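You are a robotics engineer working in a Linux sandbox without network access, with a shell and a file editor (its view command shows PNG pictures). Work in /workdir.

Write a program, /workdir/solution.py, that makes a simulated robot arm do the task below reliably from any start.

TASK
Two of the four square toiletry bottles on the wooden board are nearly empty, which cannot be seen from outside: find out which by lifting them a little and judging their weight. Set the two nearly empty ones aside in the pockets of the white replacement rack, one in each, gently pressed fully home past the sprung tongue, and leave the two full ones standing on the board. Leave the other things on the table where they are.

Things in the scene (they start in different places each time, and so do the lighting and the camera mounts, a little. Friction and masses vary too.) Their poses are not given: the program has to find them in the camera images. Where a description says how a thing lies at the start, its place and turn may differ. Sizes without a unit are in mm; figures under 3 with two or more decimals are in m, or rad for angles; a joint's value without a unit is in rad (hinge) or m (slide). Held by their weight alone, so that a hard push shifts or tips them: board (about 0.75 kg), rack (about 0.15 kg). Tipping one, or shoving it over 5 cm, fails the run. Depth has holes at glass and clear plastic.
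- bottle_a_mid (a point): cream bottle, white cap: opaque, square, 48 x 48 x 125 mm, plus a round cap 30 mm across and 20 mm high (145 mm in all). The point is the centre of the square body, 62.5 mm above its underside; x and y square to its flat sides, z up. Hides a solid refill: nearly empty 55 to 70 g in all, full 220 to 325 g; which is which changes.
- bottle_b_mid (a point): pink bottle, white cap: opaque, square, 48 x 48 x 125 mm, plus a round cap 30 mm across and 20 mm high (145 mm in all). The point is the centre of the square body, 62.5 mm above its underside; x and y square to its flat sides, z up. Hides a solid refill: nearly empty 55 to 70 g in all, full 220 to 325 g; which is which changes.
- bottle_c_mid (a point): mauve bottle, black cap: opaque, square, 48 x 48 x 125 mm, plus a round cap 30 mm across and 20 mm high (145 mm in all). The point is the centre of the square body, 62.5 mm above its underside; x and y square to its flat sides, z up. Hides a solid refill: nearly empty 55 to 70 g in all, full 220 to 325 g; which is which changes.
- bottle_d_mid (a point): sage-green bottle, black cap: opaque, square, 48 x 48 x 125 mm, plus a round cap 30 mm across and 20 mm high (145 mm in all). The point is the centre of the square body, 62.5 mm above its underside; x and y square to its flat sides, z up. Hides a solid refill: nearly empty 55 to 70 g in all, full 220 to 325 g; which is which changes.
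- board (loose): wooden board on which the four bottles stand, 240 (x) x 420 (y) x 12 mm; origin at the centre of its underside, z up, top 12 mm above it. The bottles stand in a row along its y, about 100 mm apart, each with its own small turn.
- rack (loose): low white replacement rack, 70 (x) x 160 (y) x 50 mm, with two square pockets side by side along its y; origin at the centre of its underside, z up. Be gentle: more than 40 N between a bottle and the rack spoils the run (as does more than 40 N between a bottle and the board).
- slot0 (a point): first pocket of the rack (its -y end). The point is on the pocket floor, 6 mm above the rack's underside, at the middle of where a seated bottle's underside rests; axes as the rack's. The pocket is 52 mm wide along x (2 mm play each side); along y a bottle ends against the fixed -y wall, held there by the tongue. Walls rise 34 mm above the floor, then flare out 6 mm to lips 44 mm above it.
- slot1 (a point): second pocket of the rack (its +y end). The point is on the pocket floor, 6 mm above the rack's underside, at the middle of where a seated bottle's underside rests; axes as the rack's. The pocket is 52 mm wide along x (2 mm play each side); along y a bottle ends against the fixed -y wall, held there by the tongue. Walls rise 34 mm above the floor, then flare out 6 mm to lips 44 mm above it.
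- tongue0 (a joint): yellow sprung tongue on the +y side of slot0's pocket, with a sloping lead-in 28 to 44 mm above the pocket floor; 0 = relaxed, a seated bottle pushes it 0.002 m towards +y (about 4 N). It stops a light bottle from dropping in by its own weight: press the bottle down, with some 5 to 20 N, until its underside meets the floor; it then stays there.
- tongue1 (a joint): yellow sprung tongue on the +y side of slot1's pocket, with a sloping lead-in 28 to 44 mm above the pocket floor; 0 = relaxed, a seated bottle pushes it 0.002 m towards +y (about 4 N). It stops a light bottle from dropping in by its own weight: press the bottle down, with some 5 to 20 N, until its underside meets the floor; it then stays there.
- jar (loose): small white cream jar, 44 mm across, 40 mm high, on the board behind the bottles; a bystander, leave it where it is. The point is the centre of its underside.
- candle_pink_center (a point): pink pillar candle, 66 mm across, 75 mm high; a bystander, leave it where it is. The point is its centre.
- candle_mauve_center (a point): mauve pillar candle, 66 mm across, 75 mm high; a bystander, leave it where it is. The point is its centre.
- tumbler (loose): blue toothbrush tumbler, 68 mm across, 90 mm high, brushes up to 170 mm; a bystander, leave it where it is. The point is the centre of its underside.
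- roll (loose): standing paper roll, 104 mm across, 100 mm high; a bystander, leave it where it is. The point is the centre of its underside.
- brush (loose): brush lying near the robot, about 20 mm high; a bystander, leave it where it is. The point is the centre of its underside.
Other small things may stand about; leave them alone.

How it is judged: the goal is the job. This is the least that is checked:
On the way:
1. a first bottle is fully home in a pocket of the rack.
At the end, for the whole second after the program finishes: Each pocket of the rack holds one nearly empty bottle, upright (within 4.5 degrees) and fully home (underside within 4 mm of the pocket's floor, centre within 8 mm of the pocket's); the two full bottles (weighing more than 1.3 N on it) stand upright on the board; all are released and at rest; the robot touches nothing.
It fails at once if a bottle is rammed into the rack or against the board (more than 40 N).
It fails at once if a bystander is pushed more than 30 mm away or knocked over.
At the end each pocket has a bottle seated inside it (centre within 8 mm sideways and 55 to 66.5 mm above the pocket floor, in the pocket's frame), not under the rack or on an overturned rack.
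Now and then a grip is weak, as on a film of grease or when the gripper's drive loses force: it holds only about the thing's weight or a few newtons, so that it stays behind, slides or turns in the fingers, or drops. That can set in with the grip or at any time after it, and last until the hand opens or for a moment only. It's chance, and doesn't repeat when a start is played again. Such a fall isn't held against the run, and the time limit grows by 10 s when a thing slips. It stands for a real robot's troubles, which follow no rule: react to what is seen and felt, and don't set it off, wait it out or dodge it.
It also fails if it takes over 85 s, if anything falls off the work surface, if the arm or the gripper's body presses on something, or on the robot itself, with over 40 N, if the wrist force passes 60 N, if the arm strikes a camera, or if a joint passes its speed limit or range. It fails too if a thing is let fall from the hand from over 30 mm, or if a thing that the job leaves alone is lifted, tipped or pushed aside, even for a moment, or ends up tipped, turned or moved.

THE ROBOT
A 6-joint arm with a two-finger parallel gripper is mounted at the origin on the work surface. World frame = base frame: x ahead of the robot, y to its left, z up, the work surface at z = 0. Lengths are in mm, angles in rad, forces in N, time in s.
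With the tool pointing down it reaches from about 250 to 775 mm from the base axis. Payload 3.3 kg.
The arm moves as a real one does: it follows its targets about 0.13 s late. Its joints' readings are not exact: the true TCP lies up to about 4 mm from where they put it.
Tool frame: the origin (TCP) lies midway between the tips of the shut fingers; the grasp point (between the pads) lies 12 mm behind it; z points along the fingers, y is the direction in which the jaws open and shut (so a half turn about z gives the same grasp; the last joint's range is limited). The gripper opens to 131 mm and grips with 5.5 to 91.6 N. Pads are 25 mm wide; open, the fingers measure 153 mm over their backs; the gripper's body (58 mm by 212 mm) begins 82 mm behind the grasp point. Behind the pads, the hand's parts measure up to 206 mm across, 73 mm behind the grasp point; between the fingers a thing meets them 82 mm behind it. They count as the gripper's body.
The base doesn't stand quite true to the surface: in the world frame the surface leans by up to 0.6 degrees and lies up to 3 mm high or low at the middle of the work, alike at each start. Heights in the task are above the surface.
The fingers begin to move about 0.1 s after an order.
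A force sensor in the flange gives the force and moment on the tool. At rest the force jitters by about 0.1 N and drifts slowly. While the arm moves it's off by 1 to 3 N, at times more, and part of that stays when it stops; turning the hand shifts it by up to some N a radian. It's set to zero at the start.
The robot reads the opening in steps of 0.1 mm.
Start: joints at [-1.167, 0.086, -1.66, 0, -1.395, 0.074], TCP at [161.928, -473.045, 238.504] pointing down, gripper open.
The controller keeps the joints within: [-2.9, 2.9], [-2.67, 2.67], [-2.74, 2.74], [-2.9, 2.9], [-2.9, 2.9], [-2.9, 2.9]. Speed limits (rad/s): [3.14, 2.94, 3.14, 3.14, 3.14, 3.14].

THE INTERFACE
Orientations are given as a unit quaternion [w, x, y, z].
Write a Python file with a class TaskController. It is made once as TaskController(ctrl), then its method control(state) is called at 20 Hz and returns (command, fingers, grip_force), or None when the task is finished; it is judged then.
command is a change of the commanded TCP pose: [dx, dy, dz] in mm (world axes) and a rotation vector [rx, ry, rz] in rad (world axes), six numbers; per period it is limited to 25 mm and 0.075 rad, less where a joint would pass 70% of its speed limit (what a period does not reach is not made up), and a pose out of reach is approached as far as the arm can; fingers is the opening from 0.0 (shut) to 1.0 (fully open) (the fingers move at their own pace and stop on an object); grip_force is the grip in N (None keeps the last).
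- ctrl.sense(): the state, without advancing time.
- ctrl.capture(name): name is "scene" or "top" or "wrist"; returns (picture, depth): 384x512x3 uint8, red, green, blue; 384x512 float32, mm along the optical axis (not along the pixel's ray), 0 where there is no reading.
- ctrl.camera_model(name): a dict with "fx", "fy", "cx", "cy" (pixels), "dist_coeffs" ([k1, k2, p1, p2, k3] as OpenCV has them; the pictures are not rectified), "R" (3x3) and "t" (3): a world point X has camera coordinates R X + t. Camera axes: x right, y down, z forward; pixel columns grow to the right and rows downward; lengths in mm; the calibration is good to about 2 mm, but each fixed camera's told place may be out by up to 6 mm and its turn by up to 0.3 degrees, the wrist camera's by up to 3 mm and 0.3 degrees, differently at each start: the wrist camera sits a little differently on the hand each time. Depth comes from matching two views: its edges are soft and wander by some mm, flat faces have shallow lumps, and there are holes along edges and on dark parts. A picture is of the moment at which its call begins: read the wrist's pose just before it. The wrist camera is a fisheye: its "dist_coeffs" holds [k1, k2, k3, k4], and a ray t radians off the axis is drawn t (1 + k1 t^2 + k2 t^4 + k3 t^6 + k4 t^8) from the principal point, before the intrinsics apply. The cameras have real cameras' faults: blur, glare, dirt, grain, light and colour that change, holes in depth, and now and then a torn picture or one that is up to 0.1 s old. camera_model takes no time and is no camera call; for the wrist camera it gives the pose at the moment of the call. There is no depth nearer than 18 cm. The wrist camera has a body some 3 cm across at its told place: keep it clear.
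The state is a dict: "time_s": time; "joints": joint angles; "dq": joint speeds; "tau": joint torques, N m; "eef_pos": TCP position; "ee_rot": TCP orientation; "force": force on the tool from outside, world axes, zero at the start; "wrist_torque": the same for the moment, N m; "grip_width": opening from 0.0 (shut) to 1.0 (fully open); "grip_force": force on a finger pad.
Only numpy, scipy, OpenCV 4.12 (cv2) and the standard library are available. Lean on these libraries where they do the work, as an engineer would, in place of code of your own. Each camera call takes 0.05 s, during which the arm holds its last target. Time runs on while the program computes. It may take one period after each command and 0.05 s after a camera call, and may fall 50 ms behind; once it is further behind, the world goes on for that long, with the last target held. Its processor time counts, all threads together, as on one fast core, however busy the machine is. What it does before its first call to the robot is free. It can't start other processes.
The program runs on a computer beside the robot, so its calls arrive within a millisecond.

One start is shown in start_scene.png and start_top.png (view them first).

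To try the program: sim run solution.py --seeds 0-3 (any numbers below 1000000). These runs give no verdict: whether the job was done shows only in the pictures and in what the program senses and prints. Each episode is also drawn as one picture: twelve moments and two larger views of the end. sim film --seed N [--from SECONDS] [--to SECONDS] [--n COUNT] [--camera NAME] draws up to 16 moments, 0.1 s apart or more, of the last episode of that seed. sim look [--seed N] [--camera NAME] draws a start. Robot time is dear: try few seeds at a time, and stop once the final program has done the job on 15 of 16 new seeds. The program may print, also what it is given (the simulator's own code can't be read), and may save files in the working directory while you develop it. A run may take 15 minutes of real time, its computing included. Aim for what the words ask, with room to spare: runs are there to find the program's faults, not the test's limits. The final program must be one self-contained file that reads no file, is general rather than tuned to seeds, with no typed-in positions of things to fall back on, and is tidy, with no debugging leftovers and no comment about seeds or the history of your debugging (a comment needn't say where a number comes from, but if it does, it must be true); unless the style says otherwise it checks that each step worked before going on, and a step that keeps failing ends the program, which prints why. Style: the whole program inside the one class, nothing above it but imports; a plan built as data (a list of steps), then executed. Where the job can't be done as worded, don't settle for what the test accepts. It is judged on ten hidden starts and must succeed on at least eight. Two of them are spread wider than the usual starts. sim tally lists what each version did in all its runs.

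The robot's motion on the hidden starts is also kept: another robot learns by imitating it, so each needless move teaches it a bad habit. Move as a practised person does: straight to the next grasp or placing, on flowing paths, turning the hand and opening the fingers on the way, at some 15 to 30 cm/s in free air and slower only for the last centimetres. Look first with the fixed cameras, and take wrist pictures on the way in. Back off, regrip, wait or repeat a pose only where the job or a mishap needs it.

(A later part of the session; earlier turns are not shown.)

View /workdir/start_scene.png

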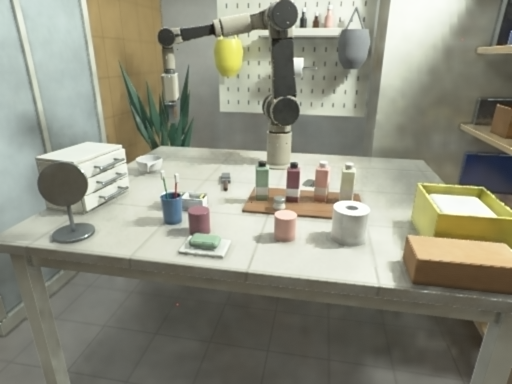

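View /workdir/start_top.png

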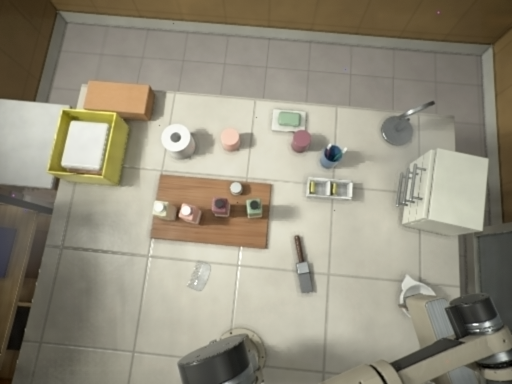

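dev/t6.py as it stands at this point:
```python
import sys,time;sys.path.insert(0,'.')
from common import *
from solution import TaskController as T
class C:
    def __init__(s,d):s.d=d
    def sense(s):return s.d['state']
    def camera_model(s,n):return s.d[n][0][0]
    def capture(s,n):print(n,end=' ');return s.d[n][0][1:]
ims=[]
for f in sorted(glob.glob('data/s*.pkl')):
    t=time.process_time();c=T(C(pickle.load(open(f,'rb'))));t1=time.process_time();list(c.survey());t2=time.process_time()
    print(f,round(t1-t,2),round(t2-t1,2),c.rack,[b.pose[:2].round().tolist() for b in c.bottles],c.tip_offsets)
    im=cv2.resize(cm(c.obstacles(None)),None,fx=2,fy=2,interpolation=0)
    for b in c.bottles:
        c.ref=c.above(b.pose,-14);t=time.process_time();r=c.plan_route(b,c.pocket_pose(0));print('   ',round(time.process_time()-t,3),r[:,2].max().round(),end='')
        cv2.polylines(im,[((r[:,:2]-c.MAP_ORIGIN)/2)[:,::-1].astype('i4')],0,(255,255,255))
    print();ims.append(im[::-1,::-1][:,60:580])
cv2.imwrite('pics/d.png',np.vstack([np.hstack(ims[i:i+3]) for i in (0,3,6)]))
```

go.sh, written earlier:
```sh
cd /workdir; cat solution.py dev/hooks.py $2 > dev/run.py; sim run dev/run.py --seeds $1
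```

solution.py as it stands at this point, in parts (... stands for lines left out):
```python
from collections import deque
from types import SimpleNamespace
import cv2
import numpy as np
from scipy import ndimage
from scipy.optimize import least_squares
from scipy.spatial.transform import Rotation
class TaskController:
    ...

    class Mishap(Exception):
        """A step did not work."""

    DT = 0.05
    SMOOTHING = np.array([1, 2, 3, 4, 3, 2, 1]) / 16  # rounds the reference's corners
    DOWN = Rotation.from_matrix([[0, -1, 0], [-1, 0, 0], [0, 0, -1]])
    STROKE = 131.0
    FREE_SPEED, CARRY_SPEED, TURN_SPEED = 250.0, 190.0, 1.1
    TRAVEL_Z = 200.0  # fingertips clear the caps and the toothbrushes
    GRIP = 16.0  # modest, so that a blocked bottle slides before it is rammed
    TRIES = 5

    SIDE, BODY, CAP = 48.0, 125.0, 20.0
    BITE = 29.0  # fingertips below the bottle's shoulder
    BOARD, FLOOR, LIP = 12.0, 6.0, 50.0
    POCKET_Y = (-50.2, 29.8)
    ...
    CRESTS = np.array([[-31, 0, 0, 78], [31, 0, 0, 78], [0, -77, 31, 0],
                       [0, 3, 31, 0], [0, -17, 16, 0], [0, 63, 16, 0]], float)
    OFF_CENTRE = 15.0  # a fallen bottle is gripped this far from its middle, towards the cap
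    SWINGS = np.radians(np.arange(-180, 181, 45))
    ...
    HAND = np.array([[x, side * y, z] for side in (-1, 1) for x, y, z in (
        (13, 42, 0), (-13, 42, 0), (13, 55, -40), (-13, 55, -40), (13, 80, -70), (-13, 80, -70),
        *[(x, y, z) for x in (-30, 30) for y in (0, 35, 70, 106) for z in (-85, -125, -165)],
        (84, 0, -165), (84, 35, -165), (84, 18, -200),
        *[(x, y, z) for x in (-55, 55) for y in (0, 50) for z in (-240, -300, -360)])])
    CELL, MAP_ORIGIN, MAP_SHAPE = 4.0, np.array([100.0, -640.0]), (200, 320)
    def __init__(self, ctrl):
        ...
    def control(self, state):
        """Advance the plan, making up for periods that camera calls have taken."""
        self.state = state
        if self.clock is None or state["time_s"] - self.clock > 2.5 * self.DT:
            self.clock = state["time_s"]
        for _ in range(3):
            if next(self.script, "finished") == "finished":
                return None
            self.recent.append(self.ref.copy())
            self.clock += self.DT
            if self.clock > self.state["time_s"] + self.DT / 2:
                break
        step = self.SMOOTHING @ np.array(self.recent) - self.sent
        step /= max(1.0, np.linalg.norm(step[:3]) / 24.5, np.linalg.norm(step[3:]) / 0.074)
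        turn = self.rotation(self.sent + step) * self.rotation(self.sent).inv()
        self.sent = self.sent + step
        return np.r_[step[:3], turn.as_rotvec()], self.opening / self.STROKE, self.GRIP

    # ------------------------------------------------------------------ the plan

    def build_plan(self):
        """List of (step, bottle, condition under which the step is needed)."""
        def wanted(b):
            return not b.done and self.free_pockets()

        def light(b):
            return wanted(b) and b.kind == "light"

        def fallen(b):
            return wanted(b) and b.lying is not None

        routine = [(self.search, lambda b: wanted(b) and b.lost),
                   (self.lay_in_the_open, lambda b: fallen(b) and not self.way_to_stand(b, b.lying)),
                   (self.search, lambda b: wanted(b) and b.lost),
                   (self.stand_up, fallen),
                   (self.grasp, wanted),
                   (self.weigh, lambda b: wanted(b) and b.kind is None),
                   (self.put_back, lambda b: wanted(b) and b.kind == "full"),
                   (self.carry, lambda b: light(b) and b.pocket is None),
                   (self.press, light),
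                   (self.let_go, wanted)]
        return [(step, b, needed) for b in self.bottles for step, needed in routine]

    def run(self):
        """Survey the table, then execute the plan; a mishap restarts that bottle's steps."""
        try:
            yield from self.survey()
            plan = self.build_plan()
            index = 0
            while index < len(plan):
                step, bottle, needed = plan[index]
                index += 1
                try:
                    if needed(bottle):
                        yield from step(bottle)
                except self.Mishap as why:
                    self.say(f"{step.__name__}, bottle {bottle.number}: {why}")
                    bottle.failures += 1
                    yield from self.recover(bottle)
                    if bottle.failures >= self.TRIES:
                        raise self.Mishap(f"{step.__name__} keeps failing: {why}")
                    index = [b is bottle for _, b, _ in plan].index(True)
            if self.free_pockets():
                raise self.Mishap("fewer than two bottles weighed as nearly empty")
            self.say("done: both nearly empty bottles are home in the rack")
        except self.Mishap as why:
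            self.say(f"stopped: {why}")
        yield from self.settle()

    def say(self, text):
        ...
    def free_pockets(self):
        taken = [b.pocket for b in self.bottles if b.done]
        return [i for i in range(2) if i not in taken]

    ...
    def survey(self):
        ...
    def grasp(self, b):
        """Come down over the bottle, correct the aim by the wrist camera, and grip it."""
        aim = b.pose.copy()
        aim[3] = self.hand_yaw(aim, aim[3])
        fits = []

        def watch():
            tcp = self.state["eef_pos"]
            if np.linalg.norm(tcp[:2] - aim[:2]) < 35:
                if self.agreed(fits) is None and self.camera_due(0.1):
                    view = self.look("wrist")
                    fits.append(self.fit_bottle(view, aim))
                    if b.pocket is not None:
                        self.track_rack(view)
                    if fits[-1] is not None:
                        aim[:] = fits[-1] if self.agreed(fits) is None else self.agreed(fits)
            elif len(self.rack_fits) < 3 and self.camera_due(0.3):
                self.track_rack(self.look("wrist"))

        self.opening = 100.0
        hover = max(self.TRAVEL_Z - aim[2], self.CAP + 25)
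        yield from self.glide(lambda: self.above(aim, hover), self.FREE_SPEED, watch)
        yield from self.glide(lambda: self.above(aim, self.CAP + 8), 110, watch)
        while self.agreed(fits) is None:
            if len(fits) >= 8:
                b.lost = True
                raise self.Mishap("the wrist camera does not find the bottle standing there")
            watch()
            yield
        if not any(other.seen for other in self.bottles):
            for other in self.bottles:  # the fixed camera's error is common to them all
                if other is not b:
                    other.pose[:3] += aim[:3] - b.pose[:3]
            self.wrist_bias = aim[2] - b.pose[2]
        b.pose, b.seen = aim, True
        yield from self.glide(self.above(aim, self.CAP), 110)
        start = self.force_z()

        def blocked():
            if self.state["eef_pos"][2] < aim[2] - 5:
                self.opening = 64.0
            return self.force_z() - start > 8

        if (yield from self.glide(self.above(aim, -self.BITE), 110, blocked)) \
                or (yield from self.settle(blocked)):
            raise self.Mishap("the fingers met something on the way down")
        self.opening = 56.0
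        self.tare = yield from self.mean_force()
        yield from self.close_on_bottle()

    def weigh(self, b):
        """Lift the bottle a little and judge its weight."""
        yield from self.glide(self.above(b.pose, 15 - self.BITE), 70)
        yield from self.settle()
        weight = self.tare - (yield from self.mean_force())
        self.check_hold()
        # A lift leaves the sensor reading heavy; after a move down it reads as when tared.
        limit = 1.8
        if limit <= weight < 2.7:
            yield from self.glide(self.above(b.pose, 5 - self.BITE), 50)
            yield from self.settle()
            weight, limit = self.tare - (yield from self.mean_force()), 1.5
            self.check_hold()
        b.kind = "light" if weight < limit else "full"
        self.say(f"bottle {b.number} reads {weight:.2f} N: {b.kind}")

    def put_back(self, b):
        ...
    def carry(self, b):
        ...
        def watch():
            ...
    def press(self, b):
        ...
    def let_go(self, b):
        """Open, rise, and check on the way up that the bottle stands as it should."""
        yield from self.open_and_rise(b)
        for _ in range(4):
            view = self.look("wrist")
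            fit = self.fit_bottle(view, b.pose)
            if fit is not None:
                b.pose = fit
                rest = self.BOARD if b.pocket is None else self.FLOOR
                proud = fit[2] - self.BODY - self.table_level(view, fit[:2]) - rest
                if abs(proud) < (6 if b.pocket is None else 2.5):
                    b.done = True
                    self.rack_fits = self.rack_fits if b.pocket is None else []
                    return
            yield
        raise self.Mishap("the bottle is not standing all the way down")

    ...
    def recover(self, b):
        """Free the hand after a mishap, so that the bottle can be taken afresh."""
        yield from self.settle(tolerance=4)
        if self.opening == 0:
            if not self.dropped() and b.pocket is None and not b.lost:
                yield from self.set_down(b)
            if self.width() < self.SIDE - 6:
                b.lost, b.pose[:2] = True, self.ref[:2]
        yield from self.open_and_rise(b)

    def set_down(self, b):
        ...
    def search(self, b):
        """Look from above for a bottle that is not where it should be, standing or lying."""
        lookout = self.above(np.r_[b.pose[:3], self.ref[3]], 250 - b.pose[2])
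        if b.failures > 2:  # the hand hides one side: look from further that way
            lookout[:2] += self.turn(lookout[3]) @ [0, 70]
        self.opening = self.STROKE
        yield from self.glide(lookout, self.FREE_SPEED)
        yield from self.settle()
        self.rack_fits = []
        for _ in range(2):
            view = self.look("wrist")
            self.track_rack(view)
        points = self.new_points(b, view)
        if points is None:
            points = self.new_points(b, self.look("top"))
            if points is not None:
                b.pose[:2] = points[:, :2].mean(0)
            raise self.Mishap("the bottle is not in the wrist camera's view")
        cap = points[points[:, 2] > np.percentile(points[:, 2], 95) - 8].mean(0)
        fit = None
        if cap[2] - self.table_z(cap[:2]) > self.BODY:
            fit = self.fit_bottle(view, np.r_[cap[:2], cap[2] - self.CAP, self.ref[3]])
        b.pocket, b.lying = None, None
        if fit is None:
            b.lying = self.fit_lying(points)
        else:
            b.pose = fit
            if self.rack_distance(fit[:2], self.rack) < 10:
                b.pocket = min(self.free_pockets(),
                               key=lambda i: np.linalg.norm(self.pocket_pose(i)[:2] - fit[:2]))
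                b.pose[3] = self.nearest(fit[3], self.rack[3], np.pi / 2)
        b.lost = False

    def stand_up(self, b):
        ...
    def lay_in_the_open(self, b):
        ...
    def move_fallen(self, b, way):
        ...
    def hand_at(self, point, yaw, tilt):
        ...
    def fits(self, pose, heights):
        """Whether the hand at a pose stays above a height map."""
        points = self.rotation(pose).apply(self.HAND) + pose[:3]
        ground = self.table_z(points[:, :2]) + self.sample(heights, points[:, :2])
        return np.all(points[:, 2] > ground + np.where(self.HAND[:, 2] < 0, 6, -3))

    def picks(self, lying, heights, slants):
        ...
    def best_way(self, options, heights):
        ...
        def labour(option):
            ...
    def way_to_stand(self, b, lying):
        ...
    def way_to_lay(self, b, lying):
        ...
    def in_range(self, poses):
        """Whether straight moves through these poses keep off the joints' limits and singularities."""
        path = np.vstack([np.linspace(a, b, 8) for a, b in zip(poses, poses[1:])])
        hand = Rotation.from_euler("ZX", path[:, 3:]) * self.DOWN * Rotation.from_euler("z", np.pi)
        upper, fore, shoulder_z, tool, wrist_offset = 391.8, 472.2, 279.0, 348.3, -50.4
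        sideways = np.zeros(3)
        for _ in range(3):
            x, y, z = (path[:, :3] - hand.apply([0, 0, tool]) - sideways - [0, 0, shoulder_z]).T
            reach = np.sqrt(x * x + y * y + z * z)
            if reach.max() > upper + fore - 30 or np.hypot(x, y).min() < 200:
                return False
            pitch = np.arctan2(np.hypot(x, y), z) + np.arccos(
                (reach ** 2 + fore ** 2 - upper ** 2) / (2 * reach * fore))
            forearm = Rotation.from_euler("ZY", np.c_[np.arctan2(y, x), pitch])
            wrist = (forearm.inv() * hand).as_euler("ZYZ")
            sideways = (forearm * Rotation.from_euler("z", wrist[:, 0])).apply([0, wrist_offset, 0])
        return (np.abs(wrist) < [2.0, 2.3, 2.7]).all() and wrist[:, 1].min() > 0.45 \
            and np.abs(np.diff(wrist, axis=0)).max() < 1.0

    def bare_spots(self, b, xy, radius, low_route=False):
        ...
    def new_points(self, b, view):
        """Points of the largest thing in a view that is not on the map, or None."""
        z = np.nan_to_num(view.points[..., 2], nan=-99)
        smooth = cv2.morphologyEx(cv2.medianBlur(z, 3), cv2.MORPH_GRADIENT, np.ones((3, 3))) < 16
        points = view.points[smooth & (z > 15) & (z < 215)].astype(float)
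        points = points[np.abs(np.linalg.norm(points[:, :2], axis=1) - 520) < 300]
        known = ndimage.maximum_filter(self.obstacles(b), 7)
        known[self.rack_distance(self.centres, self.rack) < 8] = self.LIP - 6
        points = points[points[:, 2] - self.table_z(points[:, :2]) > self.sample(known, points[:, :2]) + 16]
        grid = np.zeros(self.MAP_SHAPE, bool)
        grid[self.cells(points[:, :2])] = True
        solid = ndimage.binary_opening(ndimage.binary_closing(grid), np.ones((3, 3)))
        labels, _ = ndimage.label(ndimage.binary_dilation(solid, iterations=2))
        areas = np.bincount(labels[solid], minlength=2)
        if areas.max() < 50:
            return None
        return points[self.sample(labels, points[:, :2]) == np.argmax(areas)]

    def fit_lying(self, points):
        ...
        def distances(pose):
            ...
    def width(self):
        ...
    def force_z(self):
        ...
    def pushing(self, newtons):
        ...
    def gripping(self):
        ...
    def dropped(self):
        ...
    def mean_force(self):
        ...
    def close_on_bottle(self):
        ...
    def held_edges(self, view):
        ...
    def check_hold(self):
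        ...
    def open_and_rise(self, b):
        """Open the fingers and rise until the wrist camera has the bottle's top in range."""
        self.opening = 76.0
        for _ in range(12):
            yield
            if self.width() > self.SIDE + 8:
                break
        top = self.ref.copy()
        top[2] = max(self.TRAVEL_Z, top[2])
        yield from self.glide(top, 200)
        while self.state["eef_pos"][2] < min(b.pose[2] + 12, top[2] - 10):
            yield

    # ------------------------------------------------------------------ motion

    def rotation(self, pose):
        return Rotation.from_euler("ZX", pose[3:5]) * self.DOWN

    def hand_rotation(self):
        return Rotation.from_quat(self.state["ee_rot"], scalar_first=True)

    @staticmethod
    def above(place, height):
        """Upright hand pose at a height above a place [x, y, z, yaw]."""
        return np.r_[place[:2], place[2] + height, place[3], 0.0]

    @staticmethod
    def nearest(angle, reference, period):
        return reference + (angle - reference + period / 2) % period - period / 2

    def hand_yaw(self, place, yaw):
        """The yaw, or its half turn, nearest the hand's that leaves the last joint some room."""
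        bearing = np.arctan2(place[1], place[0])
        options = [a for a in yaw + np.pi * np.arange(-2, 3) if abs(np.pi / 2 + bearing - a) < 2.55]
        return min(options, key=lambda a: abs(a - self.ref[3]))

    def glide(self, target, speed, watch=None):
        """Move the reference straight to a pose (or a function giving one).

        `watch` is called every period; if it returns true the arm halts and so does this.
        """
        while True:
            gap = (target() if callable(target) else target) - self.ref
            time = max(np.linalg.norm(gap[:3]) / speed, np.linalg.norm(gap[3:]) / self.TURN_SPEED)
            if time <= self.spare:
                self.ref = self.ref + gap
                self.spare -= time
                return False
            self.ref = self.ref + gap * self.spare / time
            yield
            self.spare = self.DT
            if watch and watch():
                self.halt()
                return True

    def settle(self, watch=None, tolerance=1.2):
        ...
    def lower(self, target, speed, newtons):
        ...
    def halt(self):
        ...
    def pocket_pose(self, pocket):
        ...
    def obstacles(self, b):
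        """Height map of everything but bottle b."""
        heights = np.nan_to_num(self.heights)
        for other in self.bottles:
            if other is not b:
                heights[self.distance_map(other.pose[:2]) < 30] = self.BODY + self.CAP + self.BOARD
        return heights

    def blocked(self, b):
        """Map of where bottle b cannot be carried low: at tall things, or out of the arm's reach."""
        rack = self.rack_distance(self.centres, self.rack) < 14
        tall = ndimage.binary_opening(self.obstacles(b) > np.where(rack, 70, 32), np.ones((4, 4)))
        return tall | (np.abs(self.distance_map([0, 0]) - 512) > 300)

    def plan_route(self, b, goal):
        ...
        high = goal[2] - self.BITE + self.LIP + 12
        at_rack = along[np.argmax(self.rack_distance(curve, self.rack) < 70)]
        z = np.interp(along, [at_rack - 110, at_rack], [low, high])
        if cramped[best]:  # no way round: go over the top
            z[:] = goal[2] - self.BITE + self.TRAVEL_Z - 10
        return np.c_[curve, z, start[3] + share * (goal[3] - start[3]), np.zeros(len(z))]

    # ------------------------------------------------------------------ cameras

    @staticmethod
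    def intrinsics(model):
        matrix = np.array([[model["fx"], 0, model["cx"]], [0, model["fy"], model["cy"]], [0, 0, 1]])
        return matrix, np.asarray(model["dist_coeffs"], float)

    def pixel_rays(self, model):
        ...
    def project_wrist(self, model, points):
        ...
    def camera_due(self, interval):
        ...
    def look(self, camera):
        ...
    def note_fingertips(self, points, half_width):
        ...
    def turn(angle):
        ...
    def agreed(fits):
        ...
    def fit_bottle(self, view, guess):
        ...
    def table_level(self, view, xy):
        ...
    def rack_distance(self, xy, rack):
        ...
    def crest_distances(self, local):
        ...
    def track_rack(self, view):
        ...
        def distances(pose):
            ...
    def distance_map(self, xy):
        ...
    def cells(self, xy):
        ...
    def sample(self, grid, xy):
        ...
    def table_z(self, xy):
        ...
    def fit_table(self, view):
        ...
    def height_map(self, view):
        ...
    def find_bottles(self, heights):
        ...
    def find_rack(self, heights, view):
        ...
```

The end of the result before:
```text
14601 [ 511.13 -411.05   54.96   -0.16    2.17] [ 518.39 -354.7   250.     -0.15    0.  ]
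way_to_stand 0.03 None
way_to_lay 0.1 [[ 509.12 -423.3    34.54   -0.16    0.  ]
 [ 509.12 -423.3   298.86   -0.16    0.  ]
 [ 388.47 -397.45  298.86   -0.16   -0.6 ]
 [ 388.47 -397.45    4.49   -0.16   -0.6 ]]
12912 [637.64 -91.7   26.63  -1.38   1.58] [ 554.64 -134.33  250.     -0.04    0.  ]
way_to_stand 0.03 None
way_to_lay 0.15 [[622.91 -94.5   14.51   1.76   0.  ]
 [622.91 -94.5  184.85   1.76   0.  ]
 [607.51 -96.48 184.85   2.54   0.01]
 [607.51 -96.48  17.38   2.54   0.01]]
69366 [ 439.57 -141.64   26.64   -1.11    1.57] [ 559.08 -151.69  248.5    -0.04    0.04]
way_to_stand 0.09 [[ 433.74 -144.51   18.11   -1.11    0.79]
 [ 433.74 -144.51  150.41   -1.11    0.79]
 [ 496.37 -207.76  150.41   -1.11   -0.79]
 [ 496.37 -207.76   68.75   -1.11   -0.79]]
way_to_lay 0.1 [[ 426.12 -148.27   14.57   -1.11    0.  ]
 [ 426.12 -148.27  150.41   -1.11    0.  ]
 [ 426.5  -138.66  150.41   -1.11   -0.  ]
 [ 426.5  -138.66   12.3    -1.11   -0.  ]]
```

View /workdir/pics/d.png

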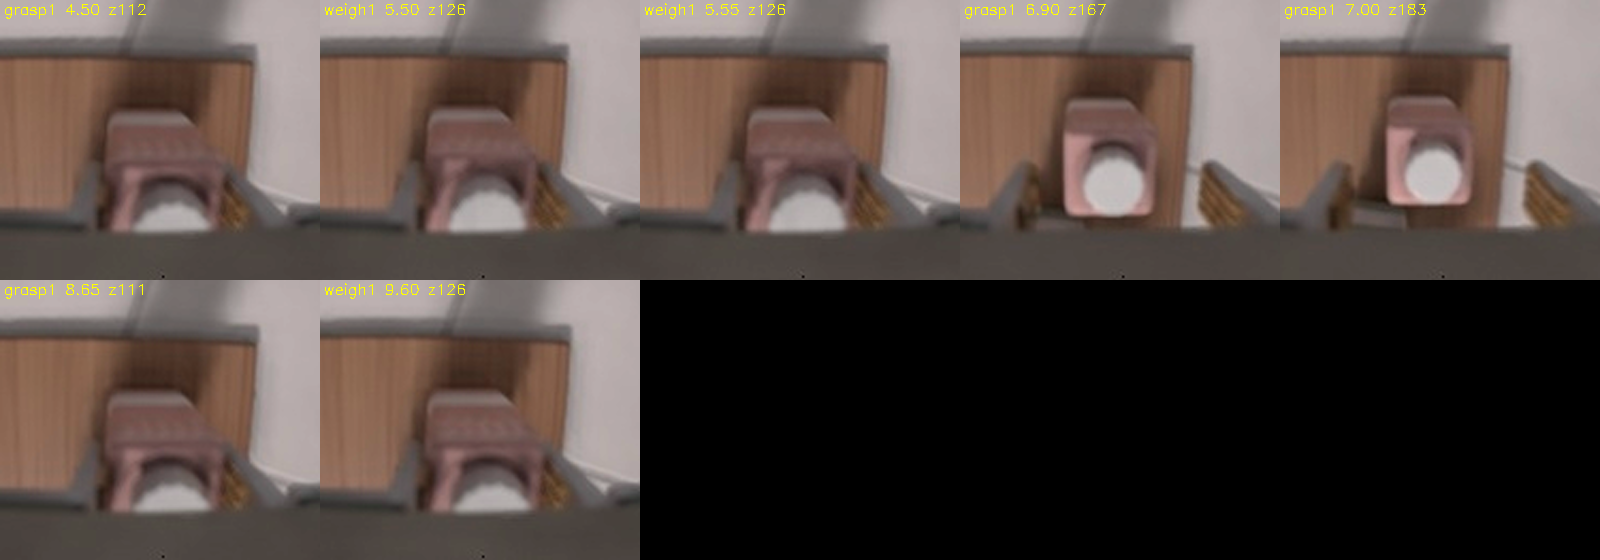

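```bash
cd /workdir; python3 - <<'E'
s=open('solution.py').read()
def rep(a,b):
    global s
    assert s.count(a)==1,(s.count(a),a); s=s.replace(a,b)
def between(a,b,new):
    global s
    i=s.index(a);j=s.index(b,i); s=s[:i]+new+s[j:]
between("        step = self.SMOOTHING @","    # ------------------------------------------------------------------ the plan",'''        step = self.SMOOTHING @ np.array(self.recent) - self.sent
        command = self.command_for(step)
        # Keep within what one period can reach; the rest is sent in the next.
        step /= max(1.0, np.linalg.norm(command[:3]) / 24.5, np.linalg.norm(command[3:]) / 0.074,
                    np.abs(self.joint_steps(command)).max() / (1.8 * self.DT))
        command = self.command_for(step)
        self.sent = self.sent + step
        return command, self.opening / self.STROKE, self.GRIP

''')
rep('''    def hand_rotation(self):''','''    def command_for(self, step):
        turn = self.rotation(self.sent + step) * self.rotation(self.sent).inv()
        return np.r_[step[:3], turn.as_rotvec()]

    def joint_steps(self, command):
        """The joint motion that a small command asks for, from the arm's Jacobian."""
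        links = [[0, 0, 0], [0, 0, self.SHOULDER_Z], [0, self.ELBOW_Y, self.UPPER_ARM],
                 [0, 0, self.FOREARM], [0, self.WRIST_Y, 0], [0, 0, 0]]
        axes = np.array([[0, 0, 1], [0, 1, 0], [0, -1, 0], [0, 0, 1], [0, -1, 0], [0, 0, 1]])
        frame, origin, columns = Rotation.identity(), np.zeros(3), []
        for link, axis, angle in zip(links, axes, self.state["joints"]):
            origin = origin + frame.apply(link)
            frame = frame * Rotation.from_rotvec(axis * angle)
            axis = frame.apply(axis)
            columns.append(np.r_[np.cross(axis, self.state["eef_pos"] - origin), axis])
        return np.linalg.lstsq(np.transpose(columns), command, rcond=None)[0]

    def hand_rotation(self):''')
rep('''    STROKE = 131.0
''','''    STROKE = 131.0
    SHOULDER_Z, UPPER_ARM, FOREARM, TOOL = 279.0, 391.8, 472.2, 348.3
    ELBOW_Y, WRIST_Y = 13.5, -50.4
''')
between("        upper, fore, shoulder_z, tool","            reach = np.sqrt",'''        upper, fore = self.UPPER_ARM, self.FOREARM
        wrists = path[:, :3] - hand.apply([0, 0, self.TOOL]) - [0, 0, self.SHOULDER_Z]
        sideways = np.zeros(3)
        for _ in range(3):
            x, y, z = (wrists - sideways).T
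''')
rep("apply([0, wrist_offset, 0])","apply([0, self.WRIST_Y, 0])")
between("    def hand_yaw(","    def glide(",'''    def yaw_range(self, xy):
        """Lowest and highest yaw that the last joint allows an upright hand at xy."""
        offset = np.arcsin(-(self.ELBOW_Y + self.WRIST_Y) / np.linalg.norm(xy, axis=-1))
        middle = np.pi / 2 + np.arctan2(xy[..., 1], xy[..., 0]) + offset
        return middle - 2.82, middle + 2.82

    def hand_yaw(self, xy, yaw):
        """The yaw, or its half turn, that is in range and nearest the hand's."""
        low, high = self.yaw_range(xy)
        options = [a for a in yaw + np.pi * np.arange(-3, 4) if low - 0.05 < a < high + 0.05]
        return np.clip(min(options, key=lambda a: abs(a - self.ref[3])), low, high)

''')
rep("self.hand_yaw(aim, aim[3])","self.hand_yaw(aim[:2], aim[3])")
rep('''                        aim[:] = fits[-1] if self.agreed(fits) is None else self.agreed(fits)
''','''                        aim[:] = fits[-1] if self.agreed(fits) is None else self.agreed(fits)
                        aim[3] = np.clip(aim[3], *self.yaw_range(aim[:2]))
''')
between("    def blocked(","    # ------------------------------------------------------------------ cameras",'''    def blocked(self, b, height=32):
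        """Map of what bottle b must be carried around: things over a height, the ends of reach."""
        limit = np.where(self.rack_distance(self.centres, self.rack) < 14, self.LIP + 20, height)
        tall = ndimage.binary_opening(self.obstacles(b) > limit, np.ones((4, 4)))
        return tall | (np.abs(self.distance_map([0, 0]) - 512) > 300)

    def plan_route(self, b, goal):
        """Hand poses along the shortest low curve that keeps the held bottle clear of things."""
        start = self.ref.copy()
        t = np.linspace(0, 1, 41)[:, None]
        bezier = np.hstack([(1 - t) ** 3, 3 * t * (1 - t) ** 2, 3 * t ** 2 * (1 - t), t ** 3])
        spokes = np.array([self.turn(angle)[0] for angle in np.radians(np.arange(0, 360, 24))])
        handles = np.vstack([[0, 0], 110 * spokes, 230 * spokes, 360 * spokes])
        curves = bezier @ np.array([[start[:2], start[:2] + out, goal[:2] + back, goal[:2]]
                                    for out in handles for back in handles[:31]])
        steps = np.linalg.norm(np.diff(curves, axis=1), axis=2)
        cells = self.cells(curves)
        # Just above the board if there is a way round; else over low things; else over all.
        for passable, lift in ((32, 24), (60, 68), (np.inf, 180)):
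            room = (ndimage.distance_transform_edt(~self.blocked(b, passable)) * self.CELL)[cells]
            cramped = room.min(1) < min(50, room[0, 0] - 6, room[0, -1] - 6)
            if not cramped.all():
                break
        cost = (steps * (1 + (np.maximum(66 - room[:, 1:], 0) / 8) ** 2)).sum(1)
        best = np.argmin(cost + 1e5 * cramped)
        curve, along = curves[best], np.r_[0, np.cumsum(steps[best])]
        at_rack = along[np.argmax(self.rack_distance(curve, self.rack) < 70)]
        cruise = goal[2] + self.BOARD - self.FLOOR - self.BITE + lift
        cruise = max(cruise, b.pose[2] - self.BITE + 24)
        over_rack = max(cruise, goal[2] - self.BITE + self.LIP + 12)
        z = np.interp(along, [at_rack - 110, at_rack], [cruise, over_rack])
        yaw = np.clip(np.interp(along, along[[0, -1]], [start[3], goal[3]]), *self.yaw_range(curve))
        return np.c_[curve, z, yaw, np.zeros(len(z))]

''')
rep("self.above(b.pose, 15 - self.BITE), 70","self.above(b.pose, 18 - self.BITE), 80")
rep("self.above(b.pose, 5 - self.BITE), 50","self.above(b.pose, 9 - self.BITE), 50")
rep('''        b.kind = "light" if weight < limit else "full"
''','''        if weight < 0.15:
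            raise self.Mishap("its weight is not on the hand")
        b.kind, b.weight = "light" if weight < limit else "full", weight
''')
rep("self.opening = 76.0","self.opening = 66.0")
rep('''                b.pose = fit
                rest =''','''                astray = np.linalg.norm(fit[:2] - placed)
                b.pose = fit
                rest =''')
rep('''        yield from self.open_and_rise(b)
        for _ in range(4):''','''        placed = b.pose[:2].copy()
        yield from self.open_and_rise(b)
        for _ in range(4):''')
rep("if abs(proud) < (6 if b.pocket is None else 2.5):","if abs(proud) < 6 if b.pocket is None else abs(proud) < 2 and astray < 6:")
rep('"the bottle is not standing all the way down"','"the bottle is not standing straight and all the way down"')
rep('''        points = self.new_points(b, view)
        if points is None:''','''        self.wrist_bias = self.table_level(view, b.pose[:2]) - self.table_z(b.pose[:2])
        points = self.new_points(b, view)
        if points is None:''')
rep("ground = self.table_z(points[:, :2]) + self.sample(heights, points[:, :2])","ground = self.wrist_bias + self.table_z(points[:, :2]) + self.sample(heights, points[:, :2])")
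rep('''        points = points[points[:, 2] - self.table_z(points[:, :2]) > self.sample(known, points[:, :2]) + 16]
''','''        height = points[:, 2] - self.wrist_bias - self.table_z(points[:, :2])
        points = points[height > self.sample(known, points[:, :2]) + 16]
''')
between("            plan = self.build_plan()","    def say(",'''            yield from self.execute(self.build_plan(self.bottles))
            if self.free_pockets():  # three read as full: the lightest of them is in doubt
                doubtful = min((b for b in self.bottles if b.kind == "full"), key=lambda b: b.weight)
                doubtful.kind, doubtful.done = None, False
                yield from self.execute(self.build_plan([doubtful]))
            if self.free_pockets():
                raise self.Mishap("fewer than two bottles weigh as nearly empty")
            self.say("done: both nearly empty bottles are home in the rack")
        except self.Mishap as why:
            self.say(f"stopped: {why}")
        yield from self.settle()

    def execute(self, plan):
        """Do the steps that are needed, in order; a mishap restarts that bottle's steps."""
        index = 0
        while index < len(plan):
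            step, bottle, needed = plan[index]
            index += 1
            try:
                if needed(bottle):
                    yield from step(bottle)
            except self.Mishap as why:
                self.say(f"{step.__name__}, bottle {bottle.number}: {why}")
                bottle.failures += 1
                yield from self.recover(bottle)
                if bottle.failures >= self.TRIES:
                    raise self.Mishap(f"{step.__name__} keeps failing: {why}")
                index = [b is bottle for _, b, _ in plan].index(True)

''')
rep("def build_plan(self):","def build_plan(self, bottles):")
rep("for b in self.bottles for step, needed in routine","for b in bottles for step, needed in routine")
rep('''"""Survey the table, then execute the plan; a mishap restarts that bottle's steps."""''','''"""Survey the table, then build the plan and execute it."""''')
rep("for b in self.bottles if b.done]","for b in self.bottles if b.done]")
open('solution.py','w').write(s)
E
python3 dev/t6.py | grep -v data; sh dev/go.sh 4,8,1,6 dev/inj.py
```

```text
    0.029 159.0    0.022 159.0    0.023 159.0    0.024 159.0
    0.027 166.0    0.021 166.0    0.022 166.0    0.022 166.0
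    0.027 168.0    0.033 168.0    0.021 168.0    0.021 168.0
    0.036 167.0    0.033 167.0    0.029 167.0    0.022 167.0
    0.026 155.0    0.021 155.0    0.021 155.0    0.021 155.0
    0.035 164.0    0.031 164.0    0.03 164.0    0.021 164.0
    0.027 169.0    0.021 169.0    0.021 169.0    0.021 169.0
    0.026 165.0    0.021 165.0    0.021 165.0    0.02 293.0
    0.04 166.0    0.035 166.0    0.035 166.0    0.028 294.0
    0.026 164.0    0.022 164.0    0.022 164.0    0.021 164.0
seed 4: ran (64.17 s, 0.32 s of it while the program computed)
  peaks (forces smoothed over 0.04 s; joint_speed as a share of its limit): {'wrist_N': 16.36, 'joint_speed': 0.61}
  printed:
    id 14601
    [  4.0 s]   grasped [ 507.8  -117.25  136.39   -0.14] w=47.8 dF=2.1 tips=[1.19 0.99] nrack=3 rack=[ 524.86 -303.13   -1.86   -0.16]
    [  4.9 s] bottle 1 reads 1.08 N: light
    [  6.3 s] INJECT
    [  6.4 s] carry, bottle 1: the grip has gone slack
    [ 33.3 s]   grasped [ 212.23 -420.35  121.77   -0.11] w=47.8 dF=-0.5 tips=[0.98 1.11] nrack=0 rack=[ 526.46 -302.98   -1.92   -0.17]
    [ 35.5 s]   carried nrack=1 rack=[ 526.46 -302.98   -1.92   -0.17] meanF=0.90
    [ 38.1 s]   pressed dz=-2.1 F=8.6
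    [ 39.0 s]   left at [-0.81 -0.28] dz=-0.6 h=5.9 dyaw=-0.1
    [ 42.5 s]   grasped [535.74 -16.04 137.14  -0.29] w=48.0 dF=-0.6 tips=[0.94 1.11] nrack=3 rack=[ 527.26 -302.96   -2.06   -0.16]
    [ 43.8 s] bottle 2 reads 3.26 N: full
    [ 45.6 s]   left at [0.16 0.48] dz=-0.0 h=11.9 dyaw=-1.7
    [ 48.2 s]   grasped [521.41  91.71 138.03  -0.19] w=47.8 dF=-0.2 tips=[0.93 1.12] nrack=3 rack=[ 527.26 -302.96   -2.06   -0.16]
    [ 49.4 s] bottle 3 reads 3.26 N: full
    [ 51.2 s]   left at [0.03 0.37] dz=-0.1 h=12.3 dyaw=0.2
    [ 53.8 s]   grasped [565.39 190.87 138.91  -0.08] w=48.1 dF=-0.7 tips=[0.93 1.12] nrack=3 rack=[ 527.26 -302.96   -2.06   -0.16]
    [ 55.0 s] bottle 4 reads 0.95 N: light
    [ 58.6 s]   carried nrack=10 rack=[ 527.17 -302.06   -2.03   -0.16] meanF=1.16
    [ 61.3 s]   pressed dz=-1.8 F=9.2
    [ 62.1 s]   left at [-0.15 -0.47] dz=0.1 h=5.9 dyaw=1.4
    [ 62.1 s] done: both nearly empty bottles are home in the rack
seed 8: ran (59.53 s, 0.47 s of it while the program computed)
  peaks (forces smoothed over 0.04 s; joint_speed as a share of its limit): {'wrist_N': 18.71, 'joint_speed': 0.61}
  printed:
    id 12912
    [  4.8 s]   grasped [496.79 115.51 141.16   0.22] w=48.0 dF=1.1 tips=[-1.75  0.1 ] nrack=3 rack=[ 602.48 -265.85    0.91   -0.2 ]
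    [  5.7 s] bottle 1 reads 1.01 N: light
    [  7.0 s] INJECT
    [  7.2 s] carry, bottle 1: the grip has gone slack
    [ 15.5 s] stand_up, bottle 1: the fingers met something on the way down
    [ 19.8 s] stand_up, bottle 1: the fingers met something on the way down
    [ 33.7 s]   grasped [ 619.95 -130.37  127.89    0.8 ] w=48.1 dF=-0.3 tips=[-1.74  0.24] nrack=2 rack=[ 602.19 -268.8     1.88   -0.18]
    [ 35.4 s]   carried nrack=7 rack=[ 602.85 -268.25    1.56   -0.18] meanF=0.79
    [ 38.1 s]   pressed dz=-0.8 F=8.2
    [ 39.0 s]   left at [ 0.23 -2.01] dz=-0.7 h=6.0 dyaw=0.0
    [ 43.3 s]   grasped [420.01 196.77 141.72   0.42] w=48.0 dF=0.0 tips=[-1.74  0.23] nrack=3 rack=[ 601.82 -270.44    1.32   -0.17]
    [ 44.5 s] bottle 2 reads 3.32 N: full
    [ 46.3 s]   left at [0.08 0.25] dz=-0.1 h=11.9 dyaw=-0.4
    [ 48.9 s]   grasped [392.67 287.11 142.42   0.27] w=48.0 dF=-0.9 tips=[-1.71  0.16] nrack=3 rack=[ 601.82 -270.44    1.32   -0.17]
    [ 50.1 s] bottle 3 reads 0.95 N: light
    [ 54.0 s]   carried nrack=10 rack=[ 601.75 -269.04    1.28   -0.17] meanF=1.01
    [ 56.6 s]   pressed dz=-0.3 F=9.4
    [ 57.5 s]   left at [ 0.26 -0.55] dz=0.1 h=5.8 dyaw=0.4
    [ 57.5 s] done: both nearly empty bottles are home in the rack
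seed 1: ran (49.78 s, 0.33 s of it while the program computed)
  peaks (forces smoothed over 0.04 s; joint_speed as a share of its limit): {'wrist_N': 12.12, 'joint_speed': 0.42}
  printed:
    id 29521
    [  5.0 s]   grasped [686.17  53.   140.36   0.54] w=47.8 dF=-0.6 tips=[-1.74 -1.03] nrack=3 rack=[ 595.4  -242.5     0.64    0.02]
    [  6.0 s] bottle 1 reads 3.28 N: full
    [  7.6 s]   left at [ 0.66 -0.3 ] dz=-0.2 h=11.8 dyaw=-1.2
    [  9.9 s]   grasped [663.93 138.97 140.73   0.32] w=48.0 dF=1.9 tips=[-1.8  -0.99] nrack=3 rack=[ 595.4  -242.5     0.64    0.02]
    [ 10.9 s] bottle 2 reads 1.27 N: light
    [ 12.4 s] INJECT
    [ 12.6 s] carry, bottle 2: the grip has gone slack
    [ 25.9 s]   grasped [ 579.21 -104.5   126.8    -0.07] w=47.8 dF=1.8 tips=[-1.8  -0.94] nrack=2 rack=[ 595.8  -242.11    0.28    0.03]
    [ 27.6 s]   carried nrack=7 rack=[ 596.25 -241.99    0.46    0.02] meanF=0.60
    [ 30.2 s]   pressed dz=0.4 F=8.4
    [ 31.0 s]   left at [ 0.03 -1.49] dz=-0.3 h=6.0 dyaw=0.4
    [ 35.0 s]   grasped [617.62 240.73 141.55   0.16] w=48.0 dF=0.3 tips=[-1.91 -0.92] nrack=3 rack=[ 596.46 -243.51    0.34    0.03]
    [ 36.0 s] bottle 3 reads 3.15 N: full
    [ 37.6 s]   left at [-0.19 -0.44] dz=-0.0 h=12.2 dyaw=-1.5
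    [ 39.9 s]   grasped [590.26 322.48 142.02   0.07] w=48.3 dF=0.2 tips=[-1.8  -0.93] nrack=3 rack=[ 596.46 -243.51    0.34    0.03]
    [ 40.9 s] bottle 4 reads 0.81 N: light
    [ 44.5 s]   carried nrack=10 rack=[ 596.33 -242.03    0.28    0.03] meanF=0.42
    [ 47.2 s]   pressed dz=0.5 F=10.3
    [ 48.0 s]   left at [ 0.34 -0.75] dz=0.6 h=6.1 dyaw=-1.9
    [ 48.0 s] done: both nearly empty bottles are home in the rack
seed 6: ran (49.18 s, 0.38 s of it while the program computed)
  peaks (forces smoothed over 0.04 s; joint_speed as a share of its limit): {'wrist_N': 11.5, 'joint_speed': 0.39}
  printed:
    id 22958
    [  5.0 s]   grasped [677.73  84.54 143.2    0.28] w=48.2 dF=1.4 tips=[-0.9  1.9] nrack=3 rack=[ 513.23 -207.16    3.85   -0.22]
    [  6.0 s] bottle 1 reads 3.26 N: full
    [  7.6 s]   left at [ 0.18 -0.47] dz=-0.3 h=12.0 dyaw=-2.5
    [  9.8 s]   grasped [636.25 164.14 143.63   0.23] w=48.4 dF=-0.0 tips=[-1.4   1.89] nrack=3 rack=[ 513.23 -207.16    3.85   -0.22]
    [ 10.8 s] bottle 2 reads 0.88 N: light
    [ 12.9 s] INJECT
    [ 13.1 s] carry, bottle 2: the grip has gone slack
    [ 26.1 s]   grasped [ 415.03 -223.64  128.43   -0.22] w=47.8 dF=0.7 tips=[-1.36  1.88] nrack=0 rack=[ 515.9  -205.43    3.41   -0.22]
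    [ 27.3 s]   carried nrack=2 rack=[ 513.19 -207.05    3.67   -0.21] meanF=0.62
    [ 29.9 s]   pressed dz=0.2 F=10.4
    [ 30.7 s]   left at [ 0.25 -2.51] dz=-0.7 h=6.0 dyaw=0.7
    [ 34.6 s]   grasped [563.87 266.48 144.54   0.48] w=48.1 dF=1.6 tips=[-1.46  1.89] nrack=3 rack=[ 514.21 -209.77    3.59   -0.21]
    [ 35.6 s] bottle 3 reads 3.26 N: full
    [ 37.2 s]   left at [ 0.4  -0.01] dz=-0.2 h=12.2 dyaw=-1.1
    [ 39.4 s]   grasped [542.82 348.43 145.2    0.5 ] w=47.8 dF=1.4 tips=[-1.36  1.88] nrack=3 rack=[ 514.21 -209.77    3.59   -0.21]
    [ 40.4 s] bottle 4 reads 0.76 N: light
    [ 44.0 s]   carried nrack=10 rack=[ 513.88 -207.94    3.66   -0.21] meanF=0.82
    [ 46.5 s]   pressed dz=0.6 F=8.7
    [ 47.3 s]   left at [ 0.26 -1.21] dz=-0.1 h=5.9 dyaw=-1.9
    [ 47.3 s] done: both nearly empty bottles are home in the rack
seed 1 drawn, picture: /workdir/pics/film_29_1.png
seed 4 drawn, picture: /workdir/pics/film_29_4.png
seed 6 drawn, picture: /workdir/pics/film_29_6.png
seed 8 drawn, picture: /workdir/pics/film_29_8.png
4 run
Traceback (most recent call last):
  File "<stdin>", line 101, in <module>
  File "<stdin>", line 4, in rep
AssertionError: (0, 'self.above(b.pose, 15 - self.BITE), 70')
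```

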